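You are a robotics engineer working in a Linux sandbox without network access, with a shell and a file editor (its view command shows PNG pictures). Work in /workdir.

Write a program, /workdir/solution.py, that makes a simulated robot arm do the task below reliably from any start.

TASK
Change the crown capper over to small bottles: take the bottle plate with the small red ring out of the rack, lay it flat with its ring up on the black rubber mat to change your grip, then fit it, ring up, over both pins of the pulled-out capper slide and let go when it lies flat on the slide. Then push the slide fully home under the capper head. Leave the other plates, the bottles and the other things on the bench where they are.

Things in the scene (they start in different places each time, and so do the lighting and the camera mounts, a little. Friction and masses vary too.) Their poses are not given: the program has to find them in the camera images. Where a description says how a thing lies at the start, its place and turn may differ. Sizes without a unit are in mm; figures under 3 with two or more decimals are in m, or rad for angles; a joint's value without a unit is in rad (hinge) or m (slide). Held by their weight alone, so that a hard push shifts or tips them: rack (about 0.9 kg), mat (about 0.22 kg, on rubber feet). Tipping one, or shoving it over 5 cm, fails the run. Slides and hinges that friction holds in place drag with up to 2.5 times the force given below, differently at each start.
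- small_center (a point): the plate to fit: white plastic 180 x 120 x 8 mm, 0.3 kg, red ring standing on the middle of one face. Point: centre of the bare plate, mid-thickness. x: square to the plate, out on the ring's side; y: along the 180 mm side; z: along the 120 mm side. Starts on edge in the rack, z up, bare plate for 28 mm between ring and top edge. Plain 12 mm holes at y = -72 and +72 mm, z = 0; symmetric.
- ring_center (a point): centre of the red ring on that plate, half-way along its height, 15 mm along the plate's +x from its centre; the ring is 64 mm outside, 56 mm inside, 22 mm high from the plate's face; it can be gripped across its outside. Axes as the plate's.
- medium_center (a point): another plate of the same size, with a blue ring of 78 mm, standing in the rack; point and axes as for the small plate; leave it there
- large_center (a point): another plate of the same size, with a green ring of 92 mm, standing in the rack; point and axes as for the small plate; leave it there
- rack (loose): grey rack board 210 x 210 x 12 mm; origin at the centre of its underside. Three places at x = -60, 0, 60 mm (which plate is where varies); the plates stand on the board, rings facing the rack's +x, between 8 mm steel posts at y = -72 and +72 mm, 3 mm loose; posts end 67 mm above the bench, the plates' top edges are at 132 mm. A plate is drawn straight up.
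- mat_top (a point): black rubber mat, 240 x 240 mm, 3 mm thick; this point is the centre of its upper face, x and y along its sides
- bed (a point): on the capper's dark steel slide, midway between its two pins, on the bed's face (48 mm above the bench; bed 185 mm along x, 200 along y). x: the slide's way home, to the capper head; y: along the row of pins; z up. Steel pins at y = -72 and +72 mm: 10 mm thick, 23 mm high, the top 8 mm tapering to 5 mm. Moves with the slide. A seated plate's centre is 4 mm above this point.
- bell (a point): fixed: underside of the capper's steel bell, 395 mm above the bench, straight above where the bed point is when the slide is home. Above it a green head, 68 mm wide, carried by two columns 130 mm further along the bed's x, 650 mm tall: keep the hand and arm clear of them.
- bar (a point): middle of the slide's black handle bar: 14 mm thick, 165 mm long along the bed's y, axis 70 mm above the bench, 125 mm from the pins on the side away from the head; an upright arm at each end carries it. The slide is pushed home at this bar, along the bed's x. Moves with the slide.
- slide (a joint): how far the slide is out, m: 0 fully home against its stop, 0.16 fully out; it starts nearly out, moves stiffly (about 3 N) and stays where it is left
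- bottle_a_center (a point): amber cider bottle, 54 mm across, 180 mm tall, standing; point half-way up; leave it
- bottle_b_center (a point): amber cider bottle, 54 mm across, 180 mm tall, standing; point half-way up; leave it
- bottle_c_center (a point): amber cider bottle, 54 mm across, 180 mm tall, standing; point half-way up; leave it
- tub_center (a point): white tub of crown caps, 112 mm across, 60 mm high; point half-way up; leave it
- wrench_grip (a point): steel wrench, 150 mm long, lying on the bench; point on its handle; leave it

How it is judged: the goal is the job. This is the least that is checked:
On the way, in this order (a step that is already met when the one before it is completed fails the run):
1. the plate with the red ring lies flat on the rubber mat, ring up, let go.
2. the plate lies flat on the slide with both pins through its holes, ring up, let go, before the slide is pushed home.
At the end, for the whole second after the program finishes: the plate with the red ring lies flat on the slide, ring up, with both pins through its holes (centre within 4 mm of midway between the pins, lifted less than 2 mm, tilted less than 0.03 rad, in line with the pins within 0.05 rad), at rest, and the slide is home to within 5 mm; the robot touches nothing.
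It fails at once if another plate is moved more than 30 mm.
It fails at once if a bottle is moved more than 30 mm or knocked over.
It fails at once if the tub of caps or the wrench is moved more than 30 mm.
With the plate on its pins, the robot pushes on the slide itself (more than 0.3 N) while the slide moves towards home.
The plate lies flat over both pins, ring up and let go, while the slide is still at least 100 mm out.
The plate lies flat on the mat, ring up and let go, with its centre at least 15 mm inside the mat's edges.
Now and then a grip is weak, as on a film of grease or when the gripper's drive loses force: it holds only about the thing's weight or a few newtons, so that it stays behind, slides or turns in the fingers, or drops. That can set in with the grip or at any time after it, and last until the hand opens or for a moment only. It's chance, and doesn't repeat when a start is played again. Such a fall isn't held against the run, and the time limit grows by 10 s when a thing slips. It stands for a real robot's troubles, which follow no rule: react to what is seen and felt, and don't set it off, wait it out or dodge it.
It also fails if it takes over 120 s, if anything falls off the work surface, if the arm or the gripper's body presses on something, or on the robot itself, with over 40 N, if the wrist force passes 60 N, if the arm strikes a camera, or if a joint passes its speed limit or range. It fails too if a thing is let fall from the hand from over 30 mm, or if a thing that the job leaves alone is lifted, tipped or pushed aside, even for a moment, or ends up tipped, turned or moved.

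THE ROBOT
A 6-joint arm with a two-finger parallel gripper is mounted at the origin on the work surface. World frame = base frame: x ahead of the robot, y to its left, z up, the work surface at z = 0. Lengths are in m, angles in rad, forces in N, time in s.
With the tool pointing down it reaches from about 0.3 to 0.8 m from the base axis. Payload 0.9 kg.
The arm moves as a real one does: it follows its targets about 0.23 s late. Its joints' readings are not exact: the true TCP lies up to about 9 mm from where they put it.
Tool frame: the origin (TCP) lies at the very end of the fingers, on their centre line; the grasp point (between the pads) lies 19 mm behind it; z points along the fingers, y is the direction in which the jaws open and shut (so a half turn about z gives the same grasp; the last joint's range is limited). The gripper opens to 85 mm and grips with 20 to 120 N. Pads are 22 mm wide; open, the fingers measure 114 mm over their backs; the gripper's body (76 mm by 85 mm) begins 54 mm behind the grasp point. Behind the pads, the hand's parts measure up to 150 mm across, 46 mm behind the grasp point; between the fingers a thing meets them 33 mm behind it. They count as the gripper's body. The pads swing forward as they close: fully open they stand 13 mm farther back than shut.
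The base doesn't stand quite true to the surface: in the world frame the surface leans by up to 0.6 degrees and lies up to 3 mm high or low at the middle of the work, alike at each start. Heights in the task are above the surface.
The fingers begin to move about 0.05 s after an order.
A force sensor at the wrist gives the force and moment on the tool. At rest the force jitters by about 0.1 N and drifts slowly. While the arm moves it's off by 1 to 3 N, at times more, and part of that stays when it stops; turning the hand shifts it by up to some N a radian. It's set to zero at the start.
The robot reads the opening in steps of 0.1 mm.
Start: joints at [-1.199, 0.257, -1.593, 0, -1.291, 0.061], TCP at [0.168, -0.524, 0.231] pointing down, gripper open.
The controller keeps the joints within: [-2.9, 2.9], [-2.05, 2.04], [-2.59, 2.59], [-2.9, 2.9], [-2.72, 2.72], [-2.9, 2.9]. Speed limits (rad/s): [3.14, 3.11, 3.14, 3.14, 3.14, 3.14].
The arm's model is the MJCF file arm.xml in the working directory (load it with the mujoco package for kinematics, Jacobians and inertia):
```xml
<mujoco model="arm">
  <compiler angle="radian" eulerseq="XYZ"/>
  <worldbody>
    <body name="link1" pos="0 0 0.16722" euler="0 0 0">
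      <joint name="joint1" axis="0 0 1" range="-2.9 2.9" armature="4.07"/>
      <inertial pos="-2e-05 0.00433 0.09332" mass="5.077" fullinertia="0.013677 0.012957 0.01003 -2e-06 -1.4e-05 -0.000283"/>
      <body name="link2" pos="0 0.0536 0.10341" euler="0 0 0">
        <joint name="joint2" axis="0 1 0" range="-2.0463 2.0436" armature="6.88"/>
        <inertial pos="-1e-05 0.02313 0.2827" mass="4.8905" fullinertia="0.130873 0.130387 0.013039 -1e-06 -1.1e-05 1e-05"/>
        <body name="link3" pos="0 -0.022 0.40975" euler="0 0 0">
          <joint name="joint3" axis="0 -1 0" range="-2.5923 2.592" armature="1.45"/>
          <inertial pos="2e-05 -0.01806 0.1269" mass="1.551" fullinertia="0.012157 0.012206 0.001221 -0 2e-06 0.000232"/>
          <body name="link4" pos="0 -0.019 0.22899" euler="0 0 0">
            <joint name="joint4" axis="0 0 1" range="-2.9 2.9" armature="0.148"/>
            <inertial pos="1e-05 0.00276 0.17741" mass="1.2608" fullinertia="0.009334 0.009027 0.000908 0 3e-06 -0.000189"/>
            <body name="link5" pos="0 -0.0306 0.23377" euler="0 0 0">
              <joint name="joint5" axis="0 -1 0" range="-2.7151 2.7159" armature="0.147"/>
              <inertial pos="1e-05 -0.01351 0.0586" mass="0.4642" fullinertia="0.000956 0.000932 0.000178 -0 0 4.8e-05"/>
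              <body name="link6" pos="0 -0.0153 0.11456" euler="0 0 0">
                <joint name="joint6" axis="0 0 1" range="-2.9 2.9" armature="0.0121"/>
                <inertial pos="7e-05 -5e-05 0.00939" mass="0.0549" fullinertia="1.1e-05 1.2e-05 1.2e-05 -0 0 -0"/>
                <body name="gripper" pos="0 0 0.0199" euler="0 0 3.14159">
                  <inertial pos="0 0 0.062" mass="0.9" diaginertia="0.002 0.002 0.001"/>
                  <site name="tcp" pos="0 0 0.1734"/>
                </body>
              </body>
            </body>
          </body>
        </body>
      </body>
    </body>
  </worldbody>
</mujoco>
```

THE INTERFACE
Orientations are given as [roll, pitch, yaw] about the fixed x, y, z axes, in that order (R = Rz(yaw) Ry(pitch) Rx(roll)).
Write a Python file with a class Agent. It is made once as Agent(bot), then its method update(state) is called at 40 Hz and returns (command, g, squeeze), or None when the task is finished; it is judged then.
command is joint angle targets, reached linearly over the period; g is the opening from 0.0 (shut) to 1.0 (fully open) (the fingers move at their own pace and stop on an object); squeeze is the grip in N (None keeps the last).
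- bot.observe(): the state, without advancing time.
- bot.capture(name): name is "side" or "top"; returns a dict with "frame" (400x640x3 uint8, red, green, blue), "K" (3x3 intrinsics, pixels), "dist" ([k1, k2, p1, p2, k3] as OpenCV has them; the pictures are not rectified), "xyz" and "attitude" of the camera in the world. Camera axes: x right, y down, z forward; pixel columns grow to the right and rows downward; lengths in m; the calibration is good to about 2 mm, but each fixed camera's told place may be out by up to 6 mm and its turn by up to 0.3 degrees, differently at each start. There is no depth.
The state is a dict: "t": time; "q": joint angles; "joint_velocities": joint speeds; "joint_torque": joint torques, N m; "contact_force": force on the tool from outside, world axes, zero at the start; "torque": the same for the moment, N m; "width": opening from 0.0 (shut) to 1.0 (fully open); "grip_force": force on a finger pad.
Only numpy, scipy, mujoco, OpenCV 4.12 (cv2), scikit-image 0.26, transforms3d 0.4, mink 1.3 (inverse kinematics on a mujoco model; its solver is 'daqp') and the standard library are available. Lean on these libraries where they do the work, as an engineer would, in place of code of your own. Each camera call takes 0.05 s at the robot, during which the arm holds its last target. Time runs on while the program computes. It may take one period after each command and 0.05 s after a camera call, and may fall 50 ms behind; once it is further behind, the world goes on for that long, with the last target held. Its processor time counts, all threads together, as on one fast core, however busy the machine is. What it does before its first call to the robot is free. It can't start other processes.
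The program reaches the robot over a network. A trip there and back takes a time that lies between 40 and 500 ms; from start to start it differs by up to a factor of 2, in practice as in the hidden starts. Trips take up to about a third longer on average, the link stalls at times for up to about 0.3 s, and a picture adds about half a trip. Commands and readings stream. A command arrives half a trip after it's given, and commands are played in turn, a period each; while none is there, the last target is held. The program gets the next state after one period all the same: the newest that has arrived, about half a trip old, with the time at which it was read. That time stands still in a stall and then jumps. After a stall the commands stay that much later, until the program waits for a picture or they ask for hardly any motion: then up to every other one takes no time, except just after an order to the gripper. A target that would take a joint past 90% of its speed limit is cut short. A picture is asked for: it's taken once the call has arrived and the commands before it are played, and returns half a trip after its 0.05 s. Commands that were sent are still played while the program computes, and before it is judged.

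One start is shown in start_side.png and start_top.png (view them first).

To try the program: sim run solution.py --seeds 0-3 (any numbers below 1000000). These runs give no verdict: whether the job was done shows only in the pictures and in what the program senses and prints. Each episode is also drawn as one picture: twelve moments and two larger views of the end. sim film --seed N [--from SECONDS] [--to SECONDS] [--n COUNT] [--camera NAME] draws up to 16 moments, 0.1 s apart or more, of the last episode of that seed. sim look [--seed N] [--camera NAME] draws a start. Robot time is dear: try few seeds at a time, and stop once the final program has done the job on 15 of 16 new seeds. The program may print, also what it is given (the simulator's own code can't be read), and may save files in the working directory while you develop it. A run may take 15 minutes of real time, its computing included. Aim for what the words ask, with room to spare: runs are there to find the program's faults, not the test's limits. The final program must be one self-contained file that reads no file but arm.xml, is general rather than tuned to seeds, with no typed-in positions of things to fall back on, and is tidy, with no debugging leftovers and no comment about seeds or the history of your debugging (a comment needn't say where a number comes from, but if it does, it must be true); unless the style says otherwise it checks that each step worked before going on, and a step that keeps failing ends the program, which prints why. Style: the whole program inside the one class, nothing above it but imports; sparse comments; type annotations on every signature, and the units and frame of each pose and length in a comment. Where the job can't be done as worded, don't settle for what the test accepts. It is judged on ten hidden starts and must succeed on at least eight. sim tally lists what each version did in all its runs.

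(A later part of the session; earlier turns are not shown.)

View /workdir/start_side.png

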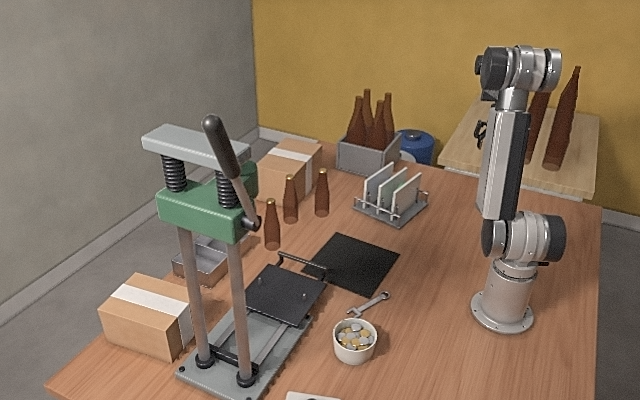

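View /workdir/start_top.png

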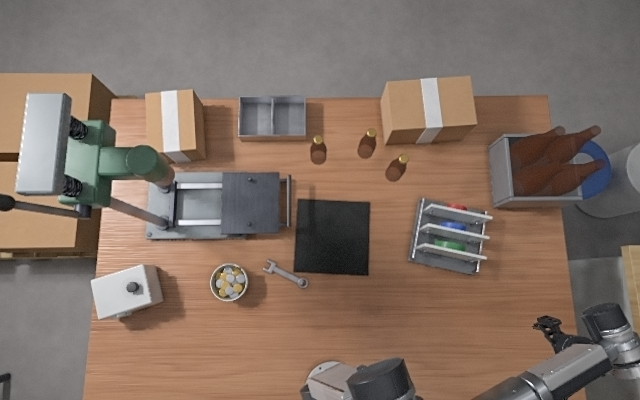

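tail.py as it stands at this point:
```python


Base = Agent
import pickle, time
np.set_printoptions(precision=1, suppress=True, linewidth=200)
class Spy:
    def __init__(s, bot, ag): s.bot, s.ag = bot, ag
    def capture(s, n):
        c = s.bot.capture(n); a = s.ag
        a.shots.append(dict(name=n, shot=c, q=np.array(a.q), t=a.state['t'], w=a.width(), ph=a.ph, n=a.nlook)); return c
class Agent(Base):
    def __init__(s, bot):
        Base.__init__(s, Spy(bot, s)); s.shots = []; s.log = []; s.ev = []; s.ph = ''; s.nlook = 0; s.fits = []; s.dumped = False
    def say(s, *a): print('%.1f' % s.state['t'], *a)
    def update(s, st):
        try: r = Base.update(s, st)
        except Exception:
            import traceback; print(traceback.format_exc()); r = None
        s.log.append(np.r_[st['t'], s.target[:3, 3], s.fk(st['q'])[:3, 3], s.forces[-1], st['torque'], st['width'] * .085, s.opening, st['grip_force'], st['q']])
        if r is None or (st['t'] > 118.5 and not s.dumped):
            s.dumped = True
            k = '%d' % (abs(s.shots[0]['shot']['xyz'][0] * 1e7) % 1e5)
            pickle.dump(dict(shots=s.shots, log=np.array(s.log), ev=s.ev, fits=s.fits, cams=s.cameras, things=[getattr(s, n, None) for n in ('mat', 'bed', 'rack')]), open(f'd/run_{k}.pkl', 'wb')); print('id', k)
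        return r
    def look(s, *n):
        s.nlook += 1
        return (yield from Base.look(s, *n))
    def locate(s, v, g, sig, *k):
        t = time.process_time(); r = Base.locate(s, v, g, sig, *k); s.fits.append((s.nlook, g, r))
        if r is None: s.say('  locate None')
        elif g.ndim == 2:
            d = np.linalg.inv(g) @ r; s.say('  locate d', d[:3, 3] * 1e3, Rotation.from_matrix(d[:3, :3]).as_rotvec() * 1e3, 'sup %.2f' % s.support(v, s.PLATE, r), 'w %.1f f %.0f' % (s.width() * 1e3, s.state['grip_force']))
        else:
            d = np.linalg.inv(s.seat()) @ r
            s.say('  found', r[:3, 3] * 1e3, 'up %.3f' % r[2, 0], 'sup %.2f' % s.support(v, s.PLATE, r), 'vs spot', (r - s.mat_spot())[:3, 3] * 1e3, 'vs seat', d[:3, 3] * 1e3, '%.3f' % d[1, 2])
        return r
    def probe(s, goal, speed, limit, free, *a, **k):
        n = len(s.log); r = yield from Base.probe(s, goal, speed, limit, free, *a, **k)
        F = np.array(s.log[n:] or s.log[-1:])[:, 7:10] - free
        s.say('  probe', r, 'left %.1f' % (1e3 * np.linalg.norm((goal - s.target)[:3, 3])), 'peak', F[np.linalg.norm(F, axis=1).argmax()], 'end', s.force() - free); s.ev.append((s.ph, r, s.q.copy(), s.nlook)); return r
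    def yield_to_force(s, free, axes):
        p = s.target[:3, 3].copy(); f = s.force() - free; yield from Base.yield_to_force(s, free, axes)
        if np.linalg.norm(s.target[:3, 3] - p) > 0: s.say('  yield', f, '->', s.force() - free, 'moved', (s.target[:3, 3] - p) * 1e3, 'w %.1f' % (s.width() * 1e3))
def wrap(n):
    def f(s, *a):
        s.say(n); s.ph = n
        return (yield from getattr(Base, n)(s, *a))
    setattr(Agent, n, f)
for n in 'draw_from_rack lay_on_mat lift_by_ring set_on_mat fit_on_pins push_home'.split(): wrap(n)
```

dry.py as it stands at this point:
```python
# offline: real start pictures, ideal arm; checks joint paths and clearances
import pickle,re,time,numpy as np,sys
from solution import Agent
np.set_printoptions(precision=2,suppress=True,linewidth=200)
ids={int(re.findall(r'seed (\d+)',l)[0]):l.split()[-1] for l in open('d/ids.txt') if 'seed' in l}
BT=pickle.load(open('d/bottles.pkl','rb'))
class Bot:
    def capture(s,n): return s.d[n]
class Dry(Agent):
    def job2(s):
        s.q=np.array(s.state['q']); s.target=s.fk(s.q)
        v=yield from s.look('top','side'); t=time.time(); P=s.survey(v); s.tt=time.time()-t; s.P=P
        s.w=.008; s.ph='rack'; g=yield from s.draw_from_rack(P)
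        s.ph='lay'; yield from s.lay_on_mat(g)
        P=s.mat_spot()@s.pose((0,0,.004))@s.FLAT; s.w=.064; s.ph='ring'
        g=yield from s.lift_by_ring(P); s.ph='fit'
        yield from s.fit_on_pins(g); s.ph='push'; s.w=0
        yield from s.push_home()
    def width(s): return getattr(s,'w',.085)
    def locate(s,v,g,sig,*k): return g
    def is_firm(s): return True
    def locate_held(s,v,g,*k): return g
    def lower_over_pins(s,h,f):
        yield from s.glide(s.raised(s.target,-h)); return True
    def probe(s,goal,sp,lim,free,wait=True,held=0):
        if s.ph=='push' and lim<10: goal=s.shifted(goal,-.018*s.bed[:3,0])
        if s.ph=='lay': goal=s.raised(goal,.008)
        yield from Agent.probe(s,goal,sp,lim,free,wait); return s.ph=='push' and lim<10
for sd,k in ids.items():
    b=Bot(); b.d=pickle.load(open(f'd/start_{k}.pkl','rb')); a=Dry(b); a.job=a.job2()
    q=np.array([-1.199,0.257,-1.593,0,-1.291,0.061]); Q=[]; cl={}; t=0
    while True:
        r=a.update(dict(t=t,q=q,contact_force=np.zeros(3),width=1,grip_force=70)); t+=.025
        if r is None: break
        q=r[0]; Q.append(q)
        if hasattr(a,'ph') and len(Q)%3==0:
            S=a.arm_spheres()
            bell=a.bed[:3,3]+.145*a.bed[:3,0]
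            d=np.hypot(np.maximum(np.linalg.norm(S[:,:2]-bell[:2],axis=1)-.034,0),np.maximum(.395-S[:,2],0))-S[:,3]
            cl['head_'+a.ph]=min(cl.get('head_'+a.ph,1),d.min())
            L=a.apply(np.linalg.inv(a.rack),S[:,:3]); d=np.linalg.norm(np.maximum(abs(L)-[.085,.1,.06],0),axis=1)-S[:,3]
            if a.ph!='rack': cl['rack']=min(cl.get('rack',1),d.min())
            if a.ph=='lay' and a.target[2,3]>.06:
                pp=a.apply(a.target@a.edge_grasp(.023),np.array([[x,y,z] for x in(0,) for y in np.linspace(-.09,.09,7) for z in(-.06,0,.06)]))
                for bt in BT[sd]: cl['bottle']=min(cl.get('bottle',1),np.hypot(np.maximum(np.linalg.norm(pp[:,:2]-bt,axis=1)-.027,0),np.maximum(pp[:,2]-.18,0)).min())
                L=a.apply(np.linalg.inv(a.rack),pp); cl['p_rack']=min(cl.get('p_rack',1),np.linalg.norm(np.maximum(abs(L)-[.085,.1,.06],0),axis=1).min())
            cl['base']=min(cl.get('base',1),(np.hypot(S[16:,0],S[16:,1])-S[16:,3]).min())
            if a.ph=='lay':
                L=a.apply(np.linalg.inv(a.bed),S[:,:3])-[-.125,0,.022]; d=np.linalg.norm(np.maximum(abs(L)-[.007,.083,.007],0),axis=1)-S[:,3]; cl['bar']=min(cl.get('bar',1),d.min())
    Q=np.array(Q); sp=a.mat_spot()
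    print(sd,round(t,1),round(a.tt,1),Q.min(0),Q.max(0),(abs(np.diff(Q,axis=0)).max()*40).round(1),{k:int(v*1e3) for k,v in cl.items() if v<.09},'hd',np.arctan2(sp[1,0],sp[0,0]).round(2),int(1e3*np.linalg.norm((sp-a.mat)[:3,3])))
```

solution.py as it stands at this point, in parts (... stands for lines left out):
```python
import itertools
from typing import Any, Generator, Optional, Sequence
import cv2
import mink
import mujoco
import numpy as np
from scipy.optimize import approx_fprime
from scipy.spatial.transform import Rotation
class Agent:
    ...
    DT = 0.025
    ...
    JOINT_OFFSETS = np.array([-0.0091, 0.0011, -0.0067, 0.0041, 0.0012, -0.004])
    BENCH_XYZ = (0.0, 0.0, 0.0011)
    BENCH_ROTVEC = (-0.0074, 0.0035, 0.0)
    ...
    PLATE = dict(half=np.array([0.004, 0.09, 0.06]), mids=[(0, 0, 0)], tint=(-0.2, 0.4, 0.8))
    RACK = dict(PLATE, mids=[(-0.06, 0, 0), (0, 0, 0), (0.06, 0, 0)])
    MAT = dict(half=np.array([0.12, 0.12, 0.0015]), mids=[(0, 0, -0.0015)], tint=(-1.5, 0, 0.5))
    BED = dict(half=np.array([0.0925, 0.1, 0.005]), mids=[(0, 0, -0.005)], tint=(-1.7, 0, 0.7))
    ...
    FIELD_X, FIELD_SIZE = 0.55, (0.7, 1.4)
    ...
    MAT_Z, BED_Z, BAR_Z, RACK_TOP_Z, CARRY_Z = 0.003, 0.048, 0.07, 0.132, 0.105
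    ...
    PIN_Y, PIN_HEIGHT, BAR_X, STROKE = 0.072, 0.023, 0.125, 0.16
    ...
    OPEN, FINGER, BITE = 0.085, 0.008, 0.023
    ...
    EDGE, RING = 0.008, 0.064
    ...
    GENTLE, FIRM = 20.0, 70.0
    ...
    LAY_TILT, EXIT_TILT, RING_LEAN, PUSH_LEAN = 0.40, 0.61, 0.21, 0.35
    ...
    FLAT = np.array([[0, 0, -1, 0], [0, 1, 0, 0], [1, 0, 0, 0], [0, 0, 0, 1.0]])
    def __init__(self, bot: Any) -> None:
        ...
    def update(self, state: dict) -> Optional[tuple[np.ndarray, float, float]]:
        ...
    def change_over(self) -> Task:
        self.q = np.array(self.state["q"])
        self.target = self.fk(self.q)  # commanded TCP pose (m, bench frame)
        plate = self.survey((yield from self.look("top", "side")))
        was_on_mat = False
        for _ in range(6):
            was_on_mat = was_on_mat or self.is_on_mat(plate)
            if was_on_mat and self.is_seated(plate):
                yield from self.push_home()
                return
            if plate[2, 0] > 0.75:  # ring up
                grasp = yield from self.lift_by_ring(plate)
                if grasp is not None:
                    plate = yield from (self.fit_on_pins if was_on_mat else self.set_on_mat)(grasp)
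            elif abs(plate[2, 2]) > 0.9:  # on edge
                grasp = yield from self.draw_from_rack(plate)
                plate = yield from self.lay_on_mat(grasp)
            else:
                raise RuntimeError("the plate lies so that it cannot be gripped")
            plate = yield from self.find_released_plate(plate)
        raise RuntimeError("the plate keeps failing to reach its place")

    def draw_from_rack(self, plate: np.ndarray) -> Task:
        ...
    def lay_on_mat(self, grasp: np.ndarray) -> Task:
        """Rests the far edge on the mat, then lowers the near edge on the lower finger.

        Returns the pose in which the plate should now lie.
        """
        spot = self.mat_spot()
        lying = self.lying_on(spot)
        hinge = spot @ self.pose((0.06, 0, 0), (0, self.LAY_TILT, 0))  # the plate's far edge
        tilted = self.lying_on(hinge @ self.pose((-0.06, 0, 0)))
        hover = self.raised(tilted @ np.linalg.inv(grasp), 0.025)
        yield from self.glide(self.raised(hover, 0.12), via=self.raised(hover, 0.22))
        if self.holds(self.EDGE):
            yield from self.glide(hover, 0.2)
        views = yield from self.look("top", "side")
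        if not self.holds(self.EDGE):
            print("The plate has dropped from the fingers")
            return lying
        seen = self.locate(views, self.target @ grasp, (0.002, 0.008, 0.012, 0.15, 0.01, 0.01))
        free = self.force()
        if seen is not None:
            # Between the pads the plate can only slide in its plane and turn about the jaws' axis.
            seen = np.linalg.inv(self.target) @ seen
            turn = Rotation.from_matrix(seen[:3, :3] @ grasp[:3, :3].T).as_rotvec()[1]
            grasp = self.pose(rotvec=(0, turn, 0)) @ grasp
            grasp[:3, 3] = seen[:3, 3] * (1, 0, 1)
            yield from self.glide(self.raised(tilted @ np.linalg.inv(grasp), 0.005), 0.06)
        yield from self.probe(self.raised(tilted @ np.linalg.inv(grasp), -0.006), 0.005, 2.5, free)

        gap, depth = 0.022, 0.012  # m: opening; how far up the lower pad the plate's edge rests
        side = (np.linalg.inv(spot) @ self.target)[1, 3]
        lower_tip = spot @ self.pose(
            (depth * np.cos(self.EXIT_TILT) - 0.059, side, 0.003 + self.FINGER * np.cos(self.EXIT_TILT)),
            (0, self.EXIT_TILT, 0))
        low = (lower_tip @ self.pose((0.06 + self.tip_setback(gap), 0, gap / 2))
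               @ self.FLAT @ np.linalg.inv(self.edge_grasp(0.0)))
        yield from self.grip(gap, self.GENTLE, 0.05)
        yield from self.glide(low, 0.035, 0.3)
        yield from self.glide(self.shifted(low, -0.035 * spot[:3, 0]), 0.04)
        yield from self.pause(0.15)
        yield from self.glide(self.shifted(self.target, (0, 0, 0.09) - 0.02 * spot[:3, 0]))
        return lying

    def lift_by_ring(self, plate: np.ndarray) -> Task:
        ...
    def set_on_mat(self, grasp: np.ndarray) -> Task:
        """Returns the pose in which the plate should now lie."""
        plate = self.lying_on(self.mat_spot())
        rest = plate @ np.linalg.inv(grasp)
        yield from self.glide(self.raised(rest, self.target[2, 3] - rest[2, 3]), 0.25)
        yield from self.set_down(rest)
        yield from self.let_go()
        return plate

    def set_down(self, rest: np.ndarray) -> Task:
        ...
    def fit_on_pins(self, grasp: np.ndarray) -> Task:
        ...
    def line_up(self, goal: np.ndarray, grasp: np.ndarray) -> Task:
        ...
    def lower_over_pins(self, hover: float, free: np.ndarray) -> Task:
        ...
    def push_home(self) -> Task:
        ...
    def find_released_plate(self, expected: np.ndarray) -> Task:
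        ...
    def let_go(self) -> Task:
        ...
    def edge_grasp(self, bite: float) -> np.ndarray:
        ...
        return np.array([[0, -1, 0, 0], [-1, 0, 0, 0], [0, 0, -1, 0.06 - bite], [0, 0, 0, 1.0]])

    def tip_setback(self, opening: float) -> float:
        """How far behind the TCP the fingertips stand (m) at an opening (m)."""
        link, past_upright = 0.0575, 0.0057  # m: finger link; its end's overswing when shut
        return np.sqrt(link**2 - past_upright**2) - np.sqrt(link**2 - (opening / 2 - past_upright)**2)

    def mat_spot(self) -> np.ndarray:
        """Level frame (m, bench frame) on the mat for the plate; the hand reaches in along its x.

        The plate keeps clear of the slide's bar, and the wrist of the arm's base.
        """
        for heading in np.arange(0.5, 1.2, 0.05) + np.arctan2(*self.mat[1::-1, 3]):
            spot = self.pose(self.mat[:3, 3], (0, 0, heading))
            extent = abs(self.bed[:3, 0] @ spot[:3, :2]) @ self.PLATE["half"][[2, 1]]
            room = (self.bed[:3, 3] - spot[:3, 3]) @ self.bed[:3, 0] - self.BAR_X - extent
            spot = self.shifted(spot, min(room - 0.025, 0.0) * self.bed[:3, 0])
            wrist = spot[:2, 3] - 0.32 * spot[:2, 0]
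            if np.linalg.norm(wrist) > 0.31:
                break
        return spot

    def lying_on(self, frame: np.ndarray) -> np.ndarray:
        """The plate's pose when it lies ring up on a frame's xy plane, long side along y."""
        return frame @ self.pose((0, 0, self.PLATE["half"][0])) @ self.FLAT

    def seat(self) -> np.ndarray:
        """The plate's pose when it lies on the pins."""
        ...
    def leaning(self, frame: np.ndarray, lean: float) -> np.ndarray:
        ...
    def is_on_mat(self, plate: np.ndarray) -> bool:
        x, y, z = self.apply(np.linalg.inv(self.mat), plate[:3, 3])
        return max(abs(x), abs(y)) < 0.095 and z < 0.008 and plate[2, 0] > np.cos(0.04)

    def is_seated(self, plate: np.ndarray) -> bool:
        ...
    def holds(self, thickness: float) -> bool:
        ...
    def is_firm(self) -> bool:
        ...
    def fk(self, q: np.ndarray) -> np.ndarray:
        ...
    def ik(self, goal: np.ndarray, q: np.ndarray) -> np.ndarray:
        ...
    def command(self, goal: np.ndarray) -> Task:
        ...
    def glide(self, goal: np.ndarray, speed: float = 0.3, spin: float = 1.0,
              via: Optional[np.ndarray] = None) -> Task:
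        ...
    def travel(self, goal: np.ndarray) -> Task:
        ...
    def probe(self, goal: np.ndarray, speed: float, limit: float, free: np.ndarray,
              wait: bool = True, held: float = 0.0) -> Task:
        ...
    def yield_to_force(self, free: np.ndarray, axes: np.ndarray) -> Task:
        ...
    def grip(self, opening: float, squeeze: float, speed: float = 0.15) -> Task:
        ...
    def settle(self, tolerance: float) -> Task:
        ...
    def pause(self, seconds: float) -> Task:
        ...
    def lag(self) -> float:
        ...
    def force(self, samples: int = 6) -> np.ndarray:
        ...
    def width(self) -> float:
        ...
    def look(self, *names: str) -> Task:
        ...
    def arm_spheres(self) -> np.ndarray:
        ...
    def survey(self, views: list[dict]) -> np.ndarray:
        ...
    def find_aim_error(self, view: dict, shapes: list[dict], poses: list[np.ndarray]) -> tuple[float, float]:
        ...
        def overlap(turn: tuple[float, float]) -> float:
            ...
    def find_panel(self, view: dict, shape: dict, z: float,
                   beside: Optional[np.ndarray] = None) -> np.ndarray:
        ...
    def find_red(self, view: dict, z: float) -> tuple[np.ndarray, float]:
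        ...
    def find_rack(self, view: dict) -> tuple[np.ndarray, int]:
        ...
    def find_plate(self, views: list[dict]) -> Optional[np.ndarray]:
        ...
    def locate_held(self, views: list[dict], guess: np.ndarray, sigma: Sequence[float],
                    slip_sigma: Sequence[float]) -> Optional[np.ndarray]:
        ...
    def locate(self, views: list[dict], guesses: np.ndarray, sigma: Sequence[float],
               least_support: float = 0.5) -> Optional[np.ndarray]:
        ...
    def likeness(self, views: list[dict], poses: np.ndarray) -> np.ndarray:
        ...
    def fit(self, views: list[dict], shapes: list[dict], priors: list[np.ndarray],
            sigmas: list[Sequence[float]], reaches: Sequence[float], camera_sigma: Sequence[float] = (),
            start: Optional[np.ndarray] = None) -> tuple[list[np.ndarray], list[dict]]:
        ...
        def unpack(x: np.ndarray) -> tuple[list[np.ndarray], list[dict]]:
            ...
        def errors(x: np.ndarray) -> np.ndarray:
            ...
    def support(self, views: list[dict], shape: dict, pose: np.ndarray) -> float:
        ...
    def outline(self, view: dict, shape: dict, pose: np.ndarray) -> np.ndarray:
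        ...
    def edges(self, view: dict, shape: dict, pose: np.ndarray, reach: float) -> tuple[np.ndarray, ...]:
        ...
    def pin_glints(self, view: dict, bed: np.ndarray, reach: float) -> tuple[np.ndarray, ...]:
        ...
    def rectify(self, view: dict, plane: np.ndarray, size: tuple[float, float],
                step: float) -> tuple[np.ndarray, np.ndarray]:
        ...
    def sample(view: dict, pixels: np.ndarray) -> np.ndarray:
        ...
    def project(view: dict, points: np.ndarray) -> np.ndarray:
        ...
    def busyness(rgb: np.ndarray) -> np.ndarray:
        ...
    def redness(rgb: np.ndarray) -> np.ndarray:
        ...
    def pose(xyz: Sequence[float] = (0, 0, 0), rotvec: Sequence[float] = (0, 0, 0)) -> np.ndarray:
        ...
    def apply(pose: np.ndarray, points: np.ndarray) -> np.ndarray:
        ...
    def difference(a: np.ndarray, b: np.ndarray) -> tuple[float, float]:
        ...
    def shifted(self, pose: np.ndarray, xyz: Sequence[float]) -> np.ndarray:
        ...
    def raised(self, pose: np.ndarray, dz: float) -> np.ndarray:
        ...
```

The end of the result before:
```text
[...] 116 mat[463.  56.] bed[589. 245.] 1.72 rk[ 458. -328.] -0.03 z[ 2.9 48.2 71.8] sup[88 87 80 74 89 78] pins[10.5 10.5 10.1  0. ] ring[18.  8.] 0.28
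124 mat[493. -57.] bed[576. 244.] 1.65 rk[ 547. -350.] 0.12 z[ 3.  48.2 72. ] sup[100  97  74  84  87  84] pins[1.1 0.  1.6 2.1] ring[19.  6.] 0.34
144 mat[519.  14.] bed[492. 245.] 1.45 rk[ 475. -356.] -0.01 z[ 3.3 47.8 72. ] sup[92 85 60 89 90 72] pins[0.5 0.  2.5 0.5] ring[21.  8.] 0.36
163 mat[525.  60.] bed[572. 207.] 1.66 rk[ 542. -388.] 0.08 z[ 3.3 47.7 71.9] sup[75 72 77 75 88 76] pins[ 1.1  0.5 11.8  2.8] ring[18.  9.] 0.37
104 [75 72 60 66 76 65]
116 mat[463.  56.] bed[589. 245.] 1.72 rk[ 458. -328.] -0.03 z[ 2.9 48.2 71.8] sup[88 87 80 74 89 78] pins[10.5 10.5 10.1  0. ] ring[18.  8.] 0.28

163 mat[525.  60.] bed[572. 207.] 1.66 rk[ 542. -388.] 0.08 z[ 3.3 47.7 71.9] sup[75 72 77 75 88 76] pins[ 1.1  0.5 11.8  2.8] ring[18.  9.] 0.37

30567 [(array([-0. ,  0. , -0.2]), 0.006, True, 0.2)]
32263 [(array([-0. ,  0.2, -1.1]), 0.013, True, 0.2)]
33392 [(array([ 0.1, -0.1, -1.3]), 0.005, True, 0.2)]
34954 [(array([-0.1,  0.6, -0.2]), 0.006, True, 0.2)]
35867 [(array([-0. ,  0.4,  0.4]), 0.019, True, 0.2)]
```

```bash
cd /workdir; cat solution.py tail.py > dev.py; for s in 110 115 163; do sim run dev.py --seeds $s | grep -v -e "probe False" -e drawn | cut -c1-130; done
```

```text
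seed 110: ran (59.75 s, 0.84 s of it while the program computed)
  peaks (forces smoothed over 0.04 s; joint_speed as a share of its limit): {'wrist_N': 24.3, 'joint_speed': 0.5}
  printed:
    0.6 draw_from_rack
    8.4   locate d [-2.1 -0.1 -0.2] [ 0.1 -1.  -2.5] sup 0.75 w 6.6 f 68
    8.4   locate d [-2.  -0.1 -0.4] [ 0.5 -1.1 -2.5] sup 0.75 w 6.6 f 68
    9.1 lay_on_mat
    13.6   locate d [-2.4  4.3  5.3] [ 3.6 -1.3 -3.1] sup 0.90 w 6.6 f 69
    15.9   probe True left 7.9 peak [-4.2 -2.8  8.6] end [-4.2 -2.7  8.3]
    20.8   locate d [0.1 0.2 0.8] [-3.4  0.   0.1] sup 0.95 w 21.9 f 0
    20.8 lift_by_ring
    27.8 fit_on_pins
    30.6   locate d [-2.   4.8 -3.5] [6.7 2.7 0.3] sup 1.00 w 61.9 f 77
    30.6   locate d [-2.6  4.5 -3.4] [ 2.9 15.5  0.3] sup 1.00 w 61.9 f 77
    32.3   locate d [-0.3 -0.1 -0.2] [-0.1  3.3 -1.4] sup 0.98 w 61.9 f 77
    32.3   locate d [-0.5 -0.3 -0.1] [-2.6 11.9 -3. ] sup 1.00 w 61.9 f 77
    41.6   probe True left 5.6 peak [-1.7 -1.6 11.9] end [-1.7 -1.6 11.7]
    44.4   locate d [-0.1 -0.1  0.1] [-2.4  0.  -0.1] sup 0.95 w 85.0 f 0
    44.4 push_home
    55.4   probe True left 21.4 peak [ -5.7 -15.4   7.6] end [ -3.7 -12.2   6.1]
    58.2   locate d [-1.4 -0.8  6. ] [-1.6  0.2  0.3] sup 0.80 w 0.0 f 0
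    Done at 58.2 s: plate fitted, slide home
    id 3877
1 run
seed 115: ran (56.93 s, 0.86 s of it while the program computed)
  peaks (forces smoothed over 0.04 s; joint_speed as a share of its limit): {'wrist_N': 24.18, 'joint_speed': 0.5}
  printed:
    0.8 draw_from_rack
    8.1   locate d [ 1.2  0.1 -0.1] [-0.2  0.7 -1.6] sup 0.90 w 6.6 f 68
    8.1   locate d [ 1.3  0.1 -0.1] [-0.9  0.7 -1.6] sup 0.90 w 6.6 f 68
    8.7 lay_on_mat
    13.2   locate d [-2.1  1.   2.3] [ 4.1 -4.9 -3. ] sup 0.98 w 6.6 f 69
    15.7   probe True left 7.4 peak [-4.1 -3.7  9. ] end [-4.3 -3.5  8.7]
    20.5   locate d [-0.  -0.3  0.3] [-1.5  0.  -0. ] sup 0.95 w 21.9 f 0
    20.5 lift_by_ring
    27.6 fit_on_pins
    30.3   locate d [-1.1  0.8 -0.7] [-2.4  1.2 -2.1] sup 0.82 w 62.0 f 77
    30.3   locate d [-1.6  0.7 -0.6] [-2.2  4.6 -6.7] sup 0.82 w 62.0 f 77
    39.3   probe True left 6.5 peak [-2.  -1.4 13.3] end [-2.1 -1.4 13.2]
    42.1   locate d [ 0.  -0.4  0.2] [ 1.7  0.  -0.1] sup 0.88 w 85.0 f 0
    42.1 push_home
    52.7   probe True left 25.2 peak [ -4.8 -16.2  10.1] end [ -4.1 -10.6   7. ]
    55.4   locate d [-1.2 -1.   6.4] [ 2.1 -0.5 -1.8] sup 0.80 w 0.0 f 0
    Done at 55.4 s: plate fitted, slide home
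    id 78743
1 run
seed 163: ran (125.72 s, 1.11 s of it while the program computed)
  peaks (forces smoothed over 0.04 s; joint_speed as a share of its limit): {'wrist_N': 22.62, 'joint_speed': 0.53}
  printed:
    0.6 draw_from_rack
    7.6   yield [-6.1  0.3  7.6] -> [-1.1  0.7  1.6] moved [-1.5 -0.1 -0. ] w 7.6
    The grip on the plate's edge is weak: gripping again
    10.8   locate d [ 4.5  0.2 -0.2] [ 0.2  1.1 -0.8] sup 0.83 w 6.6 f 68
    10.8   locate d [ 4.7  0.1 -0.8] [ 0.5  0.9 -0.8] sup 0.86 w 6.6 f 68
    11.5 lay_on_mat
    15.5   locate d [ 0.1 -0.8 -2.1] [ 3.   3.7 -1.1] sup 1.00 w 6.6 f 69
    18.2   probe True left 5.5 peak [-3.6 -2.   7.4] end [-3.  -1.3  6.4]
    22.8   locate d [-0.   0.1 -0.1] [-7.1 -0.  -0.1] sup 0.97 w 21.9 f 0
    26.9   found [535.9 -55.6   6.9] up 1.000 sup 0.97 vs spot [0.1 0.  3.6] vs seat [-44.8  60.2 257.9] 0.870
    26.9 lift_by_ring
    33.2 set_on_mat
    40.2   probe True left 2.1 peak [-5.5  0.2 15. ] end [-5.   0.6 14.5]
    42.8   locate d [-0.   1.2  0.3] [-1.5 -0.  -0. ] sup 0.97 w 85.0 f 0
    46.3   found [535.1 -54.9   7. ] up 1.000 sup 0.97 vs spot [-0.8  0.8  3.7] vs seat [-44.6  61.  257.1] 0.867
    46.3 lift_by_ring
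    52.6 set_on_mat
    59.5   probe True left 2.9 peak [-6.4  0.1 21. ] end [-6.2  0.2 20.7]
    62.2   locate d [-0.   1.2  0.6] [-0.6 -0.  -0. ] sup 0.98 w 85.0 f 0
    65.7   found [534.8 -55.    6.8] up 1.000 sup 0.99 vs spot [-1.   0.7  3.5] vs seat [-44.8  61.3 257.2] 0.866
    65.7 lift_by_ring
    72.2 set_on_mat
    79.1   probe True left 2.8 peak [-8.7  0.2 24. ] end [-8.5  0.3 23.9]
    81.7   locate d [-0.   1.2  0.3] [-0.3 -0.  -0. ] sup 0.97 w 85.0 f 0
    85.3   found [535.1 -54.8   6.7] up 1.000 sup 0.99 vs spot [-0.8  0.8  3.4] vs seat [-45.   61.  257.1] 0.866
    85.3 lift_by_ring
    91.9 set_on_mat
    98.9   probe True left 2.6 peak [-8.7 -0.4 24.5] end [-8.7 -0.3 24.5]
    101.6   locate d [-0.   1.3  0.6] [-0.9 -0.  -0. ] sup 0.98 w 85.0 f 0
    105.2   found [534.9 -54.9   6.9] up 1.000 sup 0.99 vs spot [-1.   0.8  3.6] vs seat [-44.8  61.2 257.1] 0.866
    105.2 lift_by_ring
    111.6 set_on_mat
    117.9   probe True left 6.4 peak [-4.6  0.5 14.5] end [-4.   0.4 13.8]
    id 4388
    120.7   locate d [-0.   1.   0.6] [ 0.8 -0.  -0.2] sup 0.97 w 85.0 f 0
    124.2   found [534.7 -55.2   6.7] up 1.000 sup 0.98 vs spot [-1.1  0.4  3.4] vs seat [-44.9  61.4 257.4] 0.868
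    Stopped at 124.2 s: the plate keeps failing to reach its place
    id 4388
1 run
```

```bash
cd /workdir; python - <<'E'
s=open('solution.py').read()
def between(a,b,new):
    global s
    i=s.index(a); j=s.index(b,i); s=s[:i]+new+s[j:]
def rep(a,b):
    global s
    assert s.count(a)==1,(a,s.count(a)); s=s.replace(a,b)
between("    def mat_spot","    def lying_on",'''    def choose_spot(self) -> np.ndarray:
        """Level frame (m, bench frame) on the mat for the plate; the hand reaches in along its x."""
        def gap(points: np.ndarray, frame: np.ndarray, half: Sequence[float]) -> np.ndarray:
            local = self.apply(np.linalg.inv(frame), points)[..., :2]
            beyond = abs(local) - half
            return (np.linalg.norm(np.maximum(beyond, 0), axis=-1) + np.minimum(beyond.max(-1), 0)).min(-1)

        grid = np.arange(-0.095, 0.096, 0.005)
        offsets = np.array([(x, y, 0) for x in grid for y in grid])  # m, mat frame
        places = self.apply(self.mat, offsets)
        bar = self.apply(self.bed, np.linspace((-self.BAR_X, -0.085, 0), (-self.BAR_X, 0.085, 0), 35))
        across = self.bed[:3, 1]
        best, spot = -np.inf, None
        for slant in np.arange(0.5, 1.2, 0.05):  # rad, between the hand and the way out from the base
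            turn = self.pose(rotvec=(0, 0, slant + np.arctan2(self.mat[1, 3], self.mat[0, 3])))
            hand = places[:, None] - np.outer(np.linspace(0.1, 0.32, 6), turn[:3, 0])
            spread = abs(across @ turn[:3, :2]) @ (0.06, 0.09) + abs((places - self.mat[:3, 3]) @ across)
            margins = [  # m
                0.105 - abs(offsets).max(1),  # the plate's centre within the mat
                0.14 - spread,  # little overhang sideways, where loose things lie
                gap(bar - places[:, None], turn, (0.06, 0.09)) - 0.007,
                gap(hand, self.rack, (0.085, 0.1)) - 0.05,
                np.linalg.norm(hand[:, -1, :2], axis=1) - 0.29]  # the wrist not too near the base
            score = np.minimum(np.min(margins, axis=0), 0.02)
            score -= 0.03 * np.linalg.norm(offsets, axis=1) + 0.002 * slant
            if score.max() > best:
                best, spot = score.max(), self.shifted(turn, places[score.argmax()])
        return spot

''')
rep("        was_on_mat = False\n","        self.spot = self.choose_spot()\n        was_on_mat = False\n")
rep("spot = self.mat_spot()\n","spot = self.spot\n"); rep("self.lying_on(self.mat_spot())","self.lying_on(self.spot)")
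rep("max(abs(x), abs(y)) < 0.095","max(abs(x), abs(y)) < 0.1")
open('solution.py','w').write(s)
t=open('tail.py').read().replace("s.mat_spot()","s.spot"); open('tail.py','w').write(t)
t=open('dry.py').read().replace("s.P=P","s.P=P; t=time.time(); s.spot=s.choose_spot(); s.tt=time.time()-t").replace("s.mat_spot()","s.spot").replace("a.mat_spot()","a.spot").replace("for bt in BT[sd]:","for bt in (BT[sd] if sd<24 else []):")
t=t.replace("            cl['base']","""            if a.ph in('lay','ring'):
                Pp=a.target@a.edge_grasp(.023) if a.ph=='lay' and a.target[2,3]>.04 and a.opening==0 else a.lying_on(a.spot)@a.pose((.06,0,0))
                L=a.apply(np.linalg.inv(Pp),a.apply(a.bed,np.linspace((-.125,-.083,.022),(-.125,.083,.022),30))); cl['p_bar']=min(cl.get('p_bar',1),np.linalg.norm(np.maximum(abs(L)-[.004,.09,.06],0),axis=1).min()-.007)
                L=a.apply(np.linalg.inv(a.bed),S[:,:3])-[-.125,0,.022]; d=np.linalg.norm(np.maximum(abs(L)-[.007,.083,.007],0),axis=1)-S[:,3]; cl['bar']=min(cl.get('bar',1),d.min())
            cl['base']""")
t=t.replace("for sd,k in ids.items():","for sd,k in list(ids.items())[int(sys.argv[1])::4]:")
t=t[:t.index("    print(sd,round(t,1)")]+"    import json; print('J',json.dumps(dict(sd=sd,q4=Q[:,3].max(),q5=Q[:,4].max(),q6=Q[:,5].max(),q3=Q[:,2].min(),tt=a.tt,off=abs(a.apply(np.linalg.inv(a.mat),sp[:3,3])).max(),hd=np.arctan2(sp[1,0],sp[0,0]),**cl)))\n"
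open('dry.py','w').write(t)
E
for i in 0 1 2 3; do OMP_NUM_THREADS=1 python dry.py $i > d/dry$i.txt & done; wait; grep -h Stopped d/dry?.txt; python - <<'E'
import json,glob
R=[json.loads(l[2:]) for f in glob.glob('/workdir/d/dry?.txt') for l in open(f) if l[0]=='J']; print(len(R))
for k in R[0]:
    if k!='sd':
        v=sorted((round(r[k],3),r['sd']) for r in R if k in r); print(k,v[:4],v[-4:])
E
```

```text
Stopped at 31.1 s: the slide met no firm stop
Stopped at 31.2 s: the slide met no firm stop
Stopped at 31.3 s: the slide met no firm stop
Stopped at 31.1 s: the slide met no firm stop
Stopped at 31.2 s: the slide met no firm stop
Stopped at 31.3 s: the slide met no firm stop
Stopped at 31.5 s: the slide met no firm stop
Stopped at 31.2 s: the slide met no firm stop
Stopped at 31.4 s: the slide met no firm stop
Stopped at 30.9 s: the slide met no firm stop
Stopped at 31.3 s: the slide met no firm stop
Stopped at 30.8 s: the slide met no firm stop
Stopped at 31.3 s: the slide met no firm stop
Stopped at 31.2 s: the slide met no firm stop
Stopped at 31.3 s: the slide met no firm stop
Stopped at 31.3 s: the slide met no firm stop
Stopped at 31.4 s: the slide met no firm stop
Stopped at 31.3 s: the slide met no firm stop
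Stopped at 31.2 s: the slide met no firm stop
Stopped at 31.2 s: the slide met no firm stop
Stopped at 31.2 s: the slide met no firm stop
Stopped at 31.8 s: the slide met no firm stop
Stopped at 31.7 s: the slide met no firm stop
Stopped at 30.9 s: the slide met no firm stop
Stopped at 31.3 s: the slide met no firm stop
Stopped at 31.3 s: the slide met no firm stop
Stopped at 31.1 s: the slide met no firm stop
Stopped at 31.4 s: the slide met no firm stop
Stopped at 31.3 s: the slide met no firm stop
Stopped at 30.9 s: the slide met no firm stop
Stopped at 30.9 s: the slide met no firm stop
Stopped at 31.3 s: the slide met no firm stop
Stopped at 31.1 s: the slide met no firm stop
Stopped at 31.1 s: the slide met no firm stop
Stopped at 31.0 s: the slide met no firm stop
Stopped at 31.4 s: the slide met no firm stop
Stopped at 31.0 s: the slide met no firm stop
Stopped at 31.2 s: the slide met no firm stop
Stopped at 31.3 s: the slide met no firm stop
Stopped at 30.7 s: the slide met no firm stop
Stopped at 31.5 s: the slide met no firm stop
Stopped at 31.0 s: the slide met no firm stop
Stopped at 31.2 s: the slide met no firm stop
Stopped at 31.2 s: the slide met no firm stop
Stopped at 31.1 s: the slide met no firm stop
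Stopped at 30.5 s: the slide met no firm stop
Stopped at 31.1 s: the slide met no firm stop
Stopped at 31.3 s: the slide met no firm stop
Stopped at 31.5 s: the slide met no firm stop
Stopped at 31.0 s: the slide met no firm stop
Stopped at 31.5 s: the slide met no firm stop
Stopped at 31.5 s: the slide met no firm stop
Stopped at 31.4 s: the slide met no firm stop
Stopped at 30.8 s: the slide met no firm stop
Stopped at 31.5 s: the slide met no firm stop
Stopped at 31.8 s: the slide met no firm stop
Stopped at 31.4 s: the slide met no firm stop
Stopped at 31.0 s: the slide met no firm stop
Stopped at 31.0 s: the slide met no firm stop
Stopped at 31.0 s: the slide met no firm stop
Stopped at 31.2 s: the slide met no firm stop
Stopped at 31.4 s: the slide met no firm stop
Stopped at 31.2 s: the slide met no firm stop
Stopped at 31.5 s: the slide met no firm stop
Stopped at 31.6 s: the slide met no firm stop
Stopped at 31.3 s: the slide met no firm stop
Stopped at 31.0 s: the slide met no firm stop
Stopped at 31.4 s: the slide met no firm stop
Stopped at 31.4 s: the slide met no firm stop
Stopped at 31.0 s: the slide met no firm stop
Stopped at 31.0 s: the slide met no firm stop
Stopped at 31.0 s: the slide met no firm stop
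Stopped at 31.0 s: the slide met no firm stop
Stopped at 31.1 s: the slide met no firm stop
Stopped at 31.2 s: the slide met no firm stop
Stopped at 31.2 s: the slide met no firm stop
Stopped at 31.0 s: the slide met no firm stop
Stopped at 31.3 s: the slide met no firm stop
Stopped at 31.2 s: the slide met no firm stop
Stopped at 31.4 s: the slide met no firm stop
Stopped at 30.9 s: the slide met no firm stop
Stopped at 31.2 s: the slide met no firm stop
Stopped at 31.3 s: the slide met no firm stop
Stopped at 31.4 s: the slide met no firm stop
Stopped at 31.1 s: the slide met no firm stop
Stopped at 30.7 s: the slide met no firm stop
Stopped at 31.5 s: the slide met no firm stop
Stopped at 31.5 s: the slide met no firm stop
Stopped at 31.1 s: the slide met no firm stop
Stopped at 31.6 s: the slide met no firm stop
Stopped at 31.1 s: the slide met no firm stop
Stopped at 31.5 s: the slide met no firm stop
Stopped at 31.4 s: the slide met no firm stop
Stopped at 31.0 s: the slide met no firm stop
Stopped at 31.4 s: the slide met no firm stop
Stopped at 31.4 s: the slide met no firm stop
Stopped at 31.2 s: the slide met no firm stop
Stopped at 31.3 s: the slide met no firm stop
Stopped at 30.8 s: the slide met no firm stop
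Stopped at 30.5 s: the slide met no firm stop
Stopped at 31.1 s: the slide met no firm stop
Stopped at 31.0 s: the slide met no firm stop
Stopped at 31.3 s: the slide met no firm stop
Stopped at 31.5 s: the slide met no firm stop
104
q4 [(1.202, 163), (1.445, 166), (1.452, 158), (1.468, 116)] [(1.947, 183), (1.948, 154), (1.949, 155), (1.95, 5)]
q5 [(-0.699, 163), (-0.509, 166), (-0.499, 158), (-0.492, 116)] [(-0.283, 185), (-0.283, 187), (-0.282, 152), (-0.282, 189)]
q6 [(1.848, 163), (2.201, 166), (2.221, 158), (2.235, 116)] [(2.585, 5), (2.585, 154), (2.585, 155), (2.585, 183)]
q3 [(-2.39, 165), (-2.376, 151), (-2.365, 19), (-2.364, 147)] [(-2.215, 111), (-2.214, 169), (-2.209, 132), (-2.05, 163)]
tt [(0.103, 135), (0.109, 184), (0.11, 178), (0.113, 158)] [(0.156, 10), (0.156, 146), (0.157, 189), (0.159, 181)]
off [(0.0, 0), (0.0, 2), (0.0, 3), (0.0, 4)] [(0.065, 13), (0.065, 169), (0.075, 22), (0.09, 163)]
hd [(0.351, 152), (0.366, 189), (0.372, 168), (0.384, 118)] [(0.87, 116), (0.871, 139), (0.876, 166), (1.064, 163)]
head_rack [(0.447, 145), (0.459, 16), (0.461, 189), (0.465, 125)] [(0.584, 115), (0.587, 147), (0.589, 20), (0.593, 174)]
base [(0.237, 165), (0.242, 151), (0.246, 19), (0.247, 6)] [(0.307, 111), (0.308, 169), (0.309, 132), (0.376, 163)]
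head_lay [(0.383, 116), (0.403, 123), (0.403, 126), (0.403, 181)] [(0.504, 118), (0.513, 133), (0.52, 20), (0.542, 174)]
rack [(0.02, 169), (0.024, 155), (0.025, 163), (0.026, 179)] [(0.114, 146), (0.114, 165), (0.114, 170), (0.114, 185)]
bottle [(0.019, 2), (0.032, 5), (0.038, 17), (0.049, 23)] [(0.107, 4), (0.111, 8), (0.143, 0), (0.167, 19)]
p_rack [(0.021, 0), (0.021, 1), (0.021, 2), (0.021, 3)] [(0.021, 186), (0.021, 187), (0.021, 188), (0.021, 189)]
p_bar [(0.014, 163), (0.018, 12), (0.018, 166), (0.018, 179)] [(0.127, 14), (0.129, 118), (0.142, 20), (0.171, 174)]
bar [(0.06, 127), (0.062, 123), (0.064, 126), (0.065, 22)] [(0.17, 133), (0.175, 118), (0.187, 20), (0.215, 174)]
head_ring [(0.262, 116), (0.273, 123), (0.274, 126), (0.275, 181)] [(0.379, 118), (0.392, 133), (0.393, 20), (0.415, 174)]
head_fit [(0.049, 22), (0.049, 116), (0.049, 127), (0.049, 129)] [(0.066, 19), (0.066, 157), (0.067, 139), (0.068, 183)]
head_push [(0.05, 163), (0.051, 111), (0.051, 165), (0.052, 22)] [(0.07, 183), (0.072, 174), (0.073, 157), (0.075, 139)]
```

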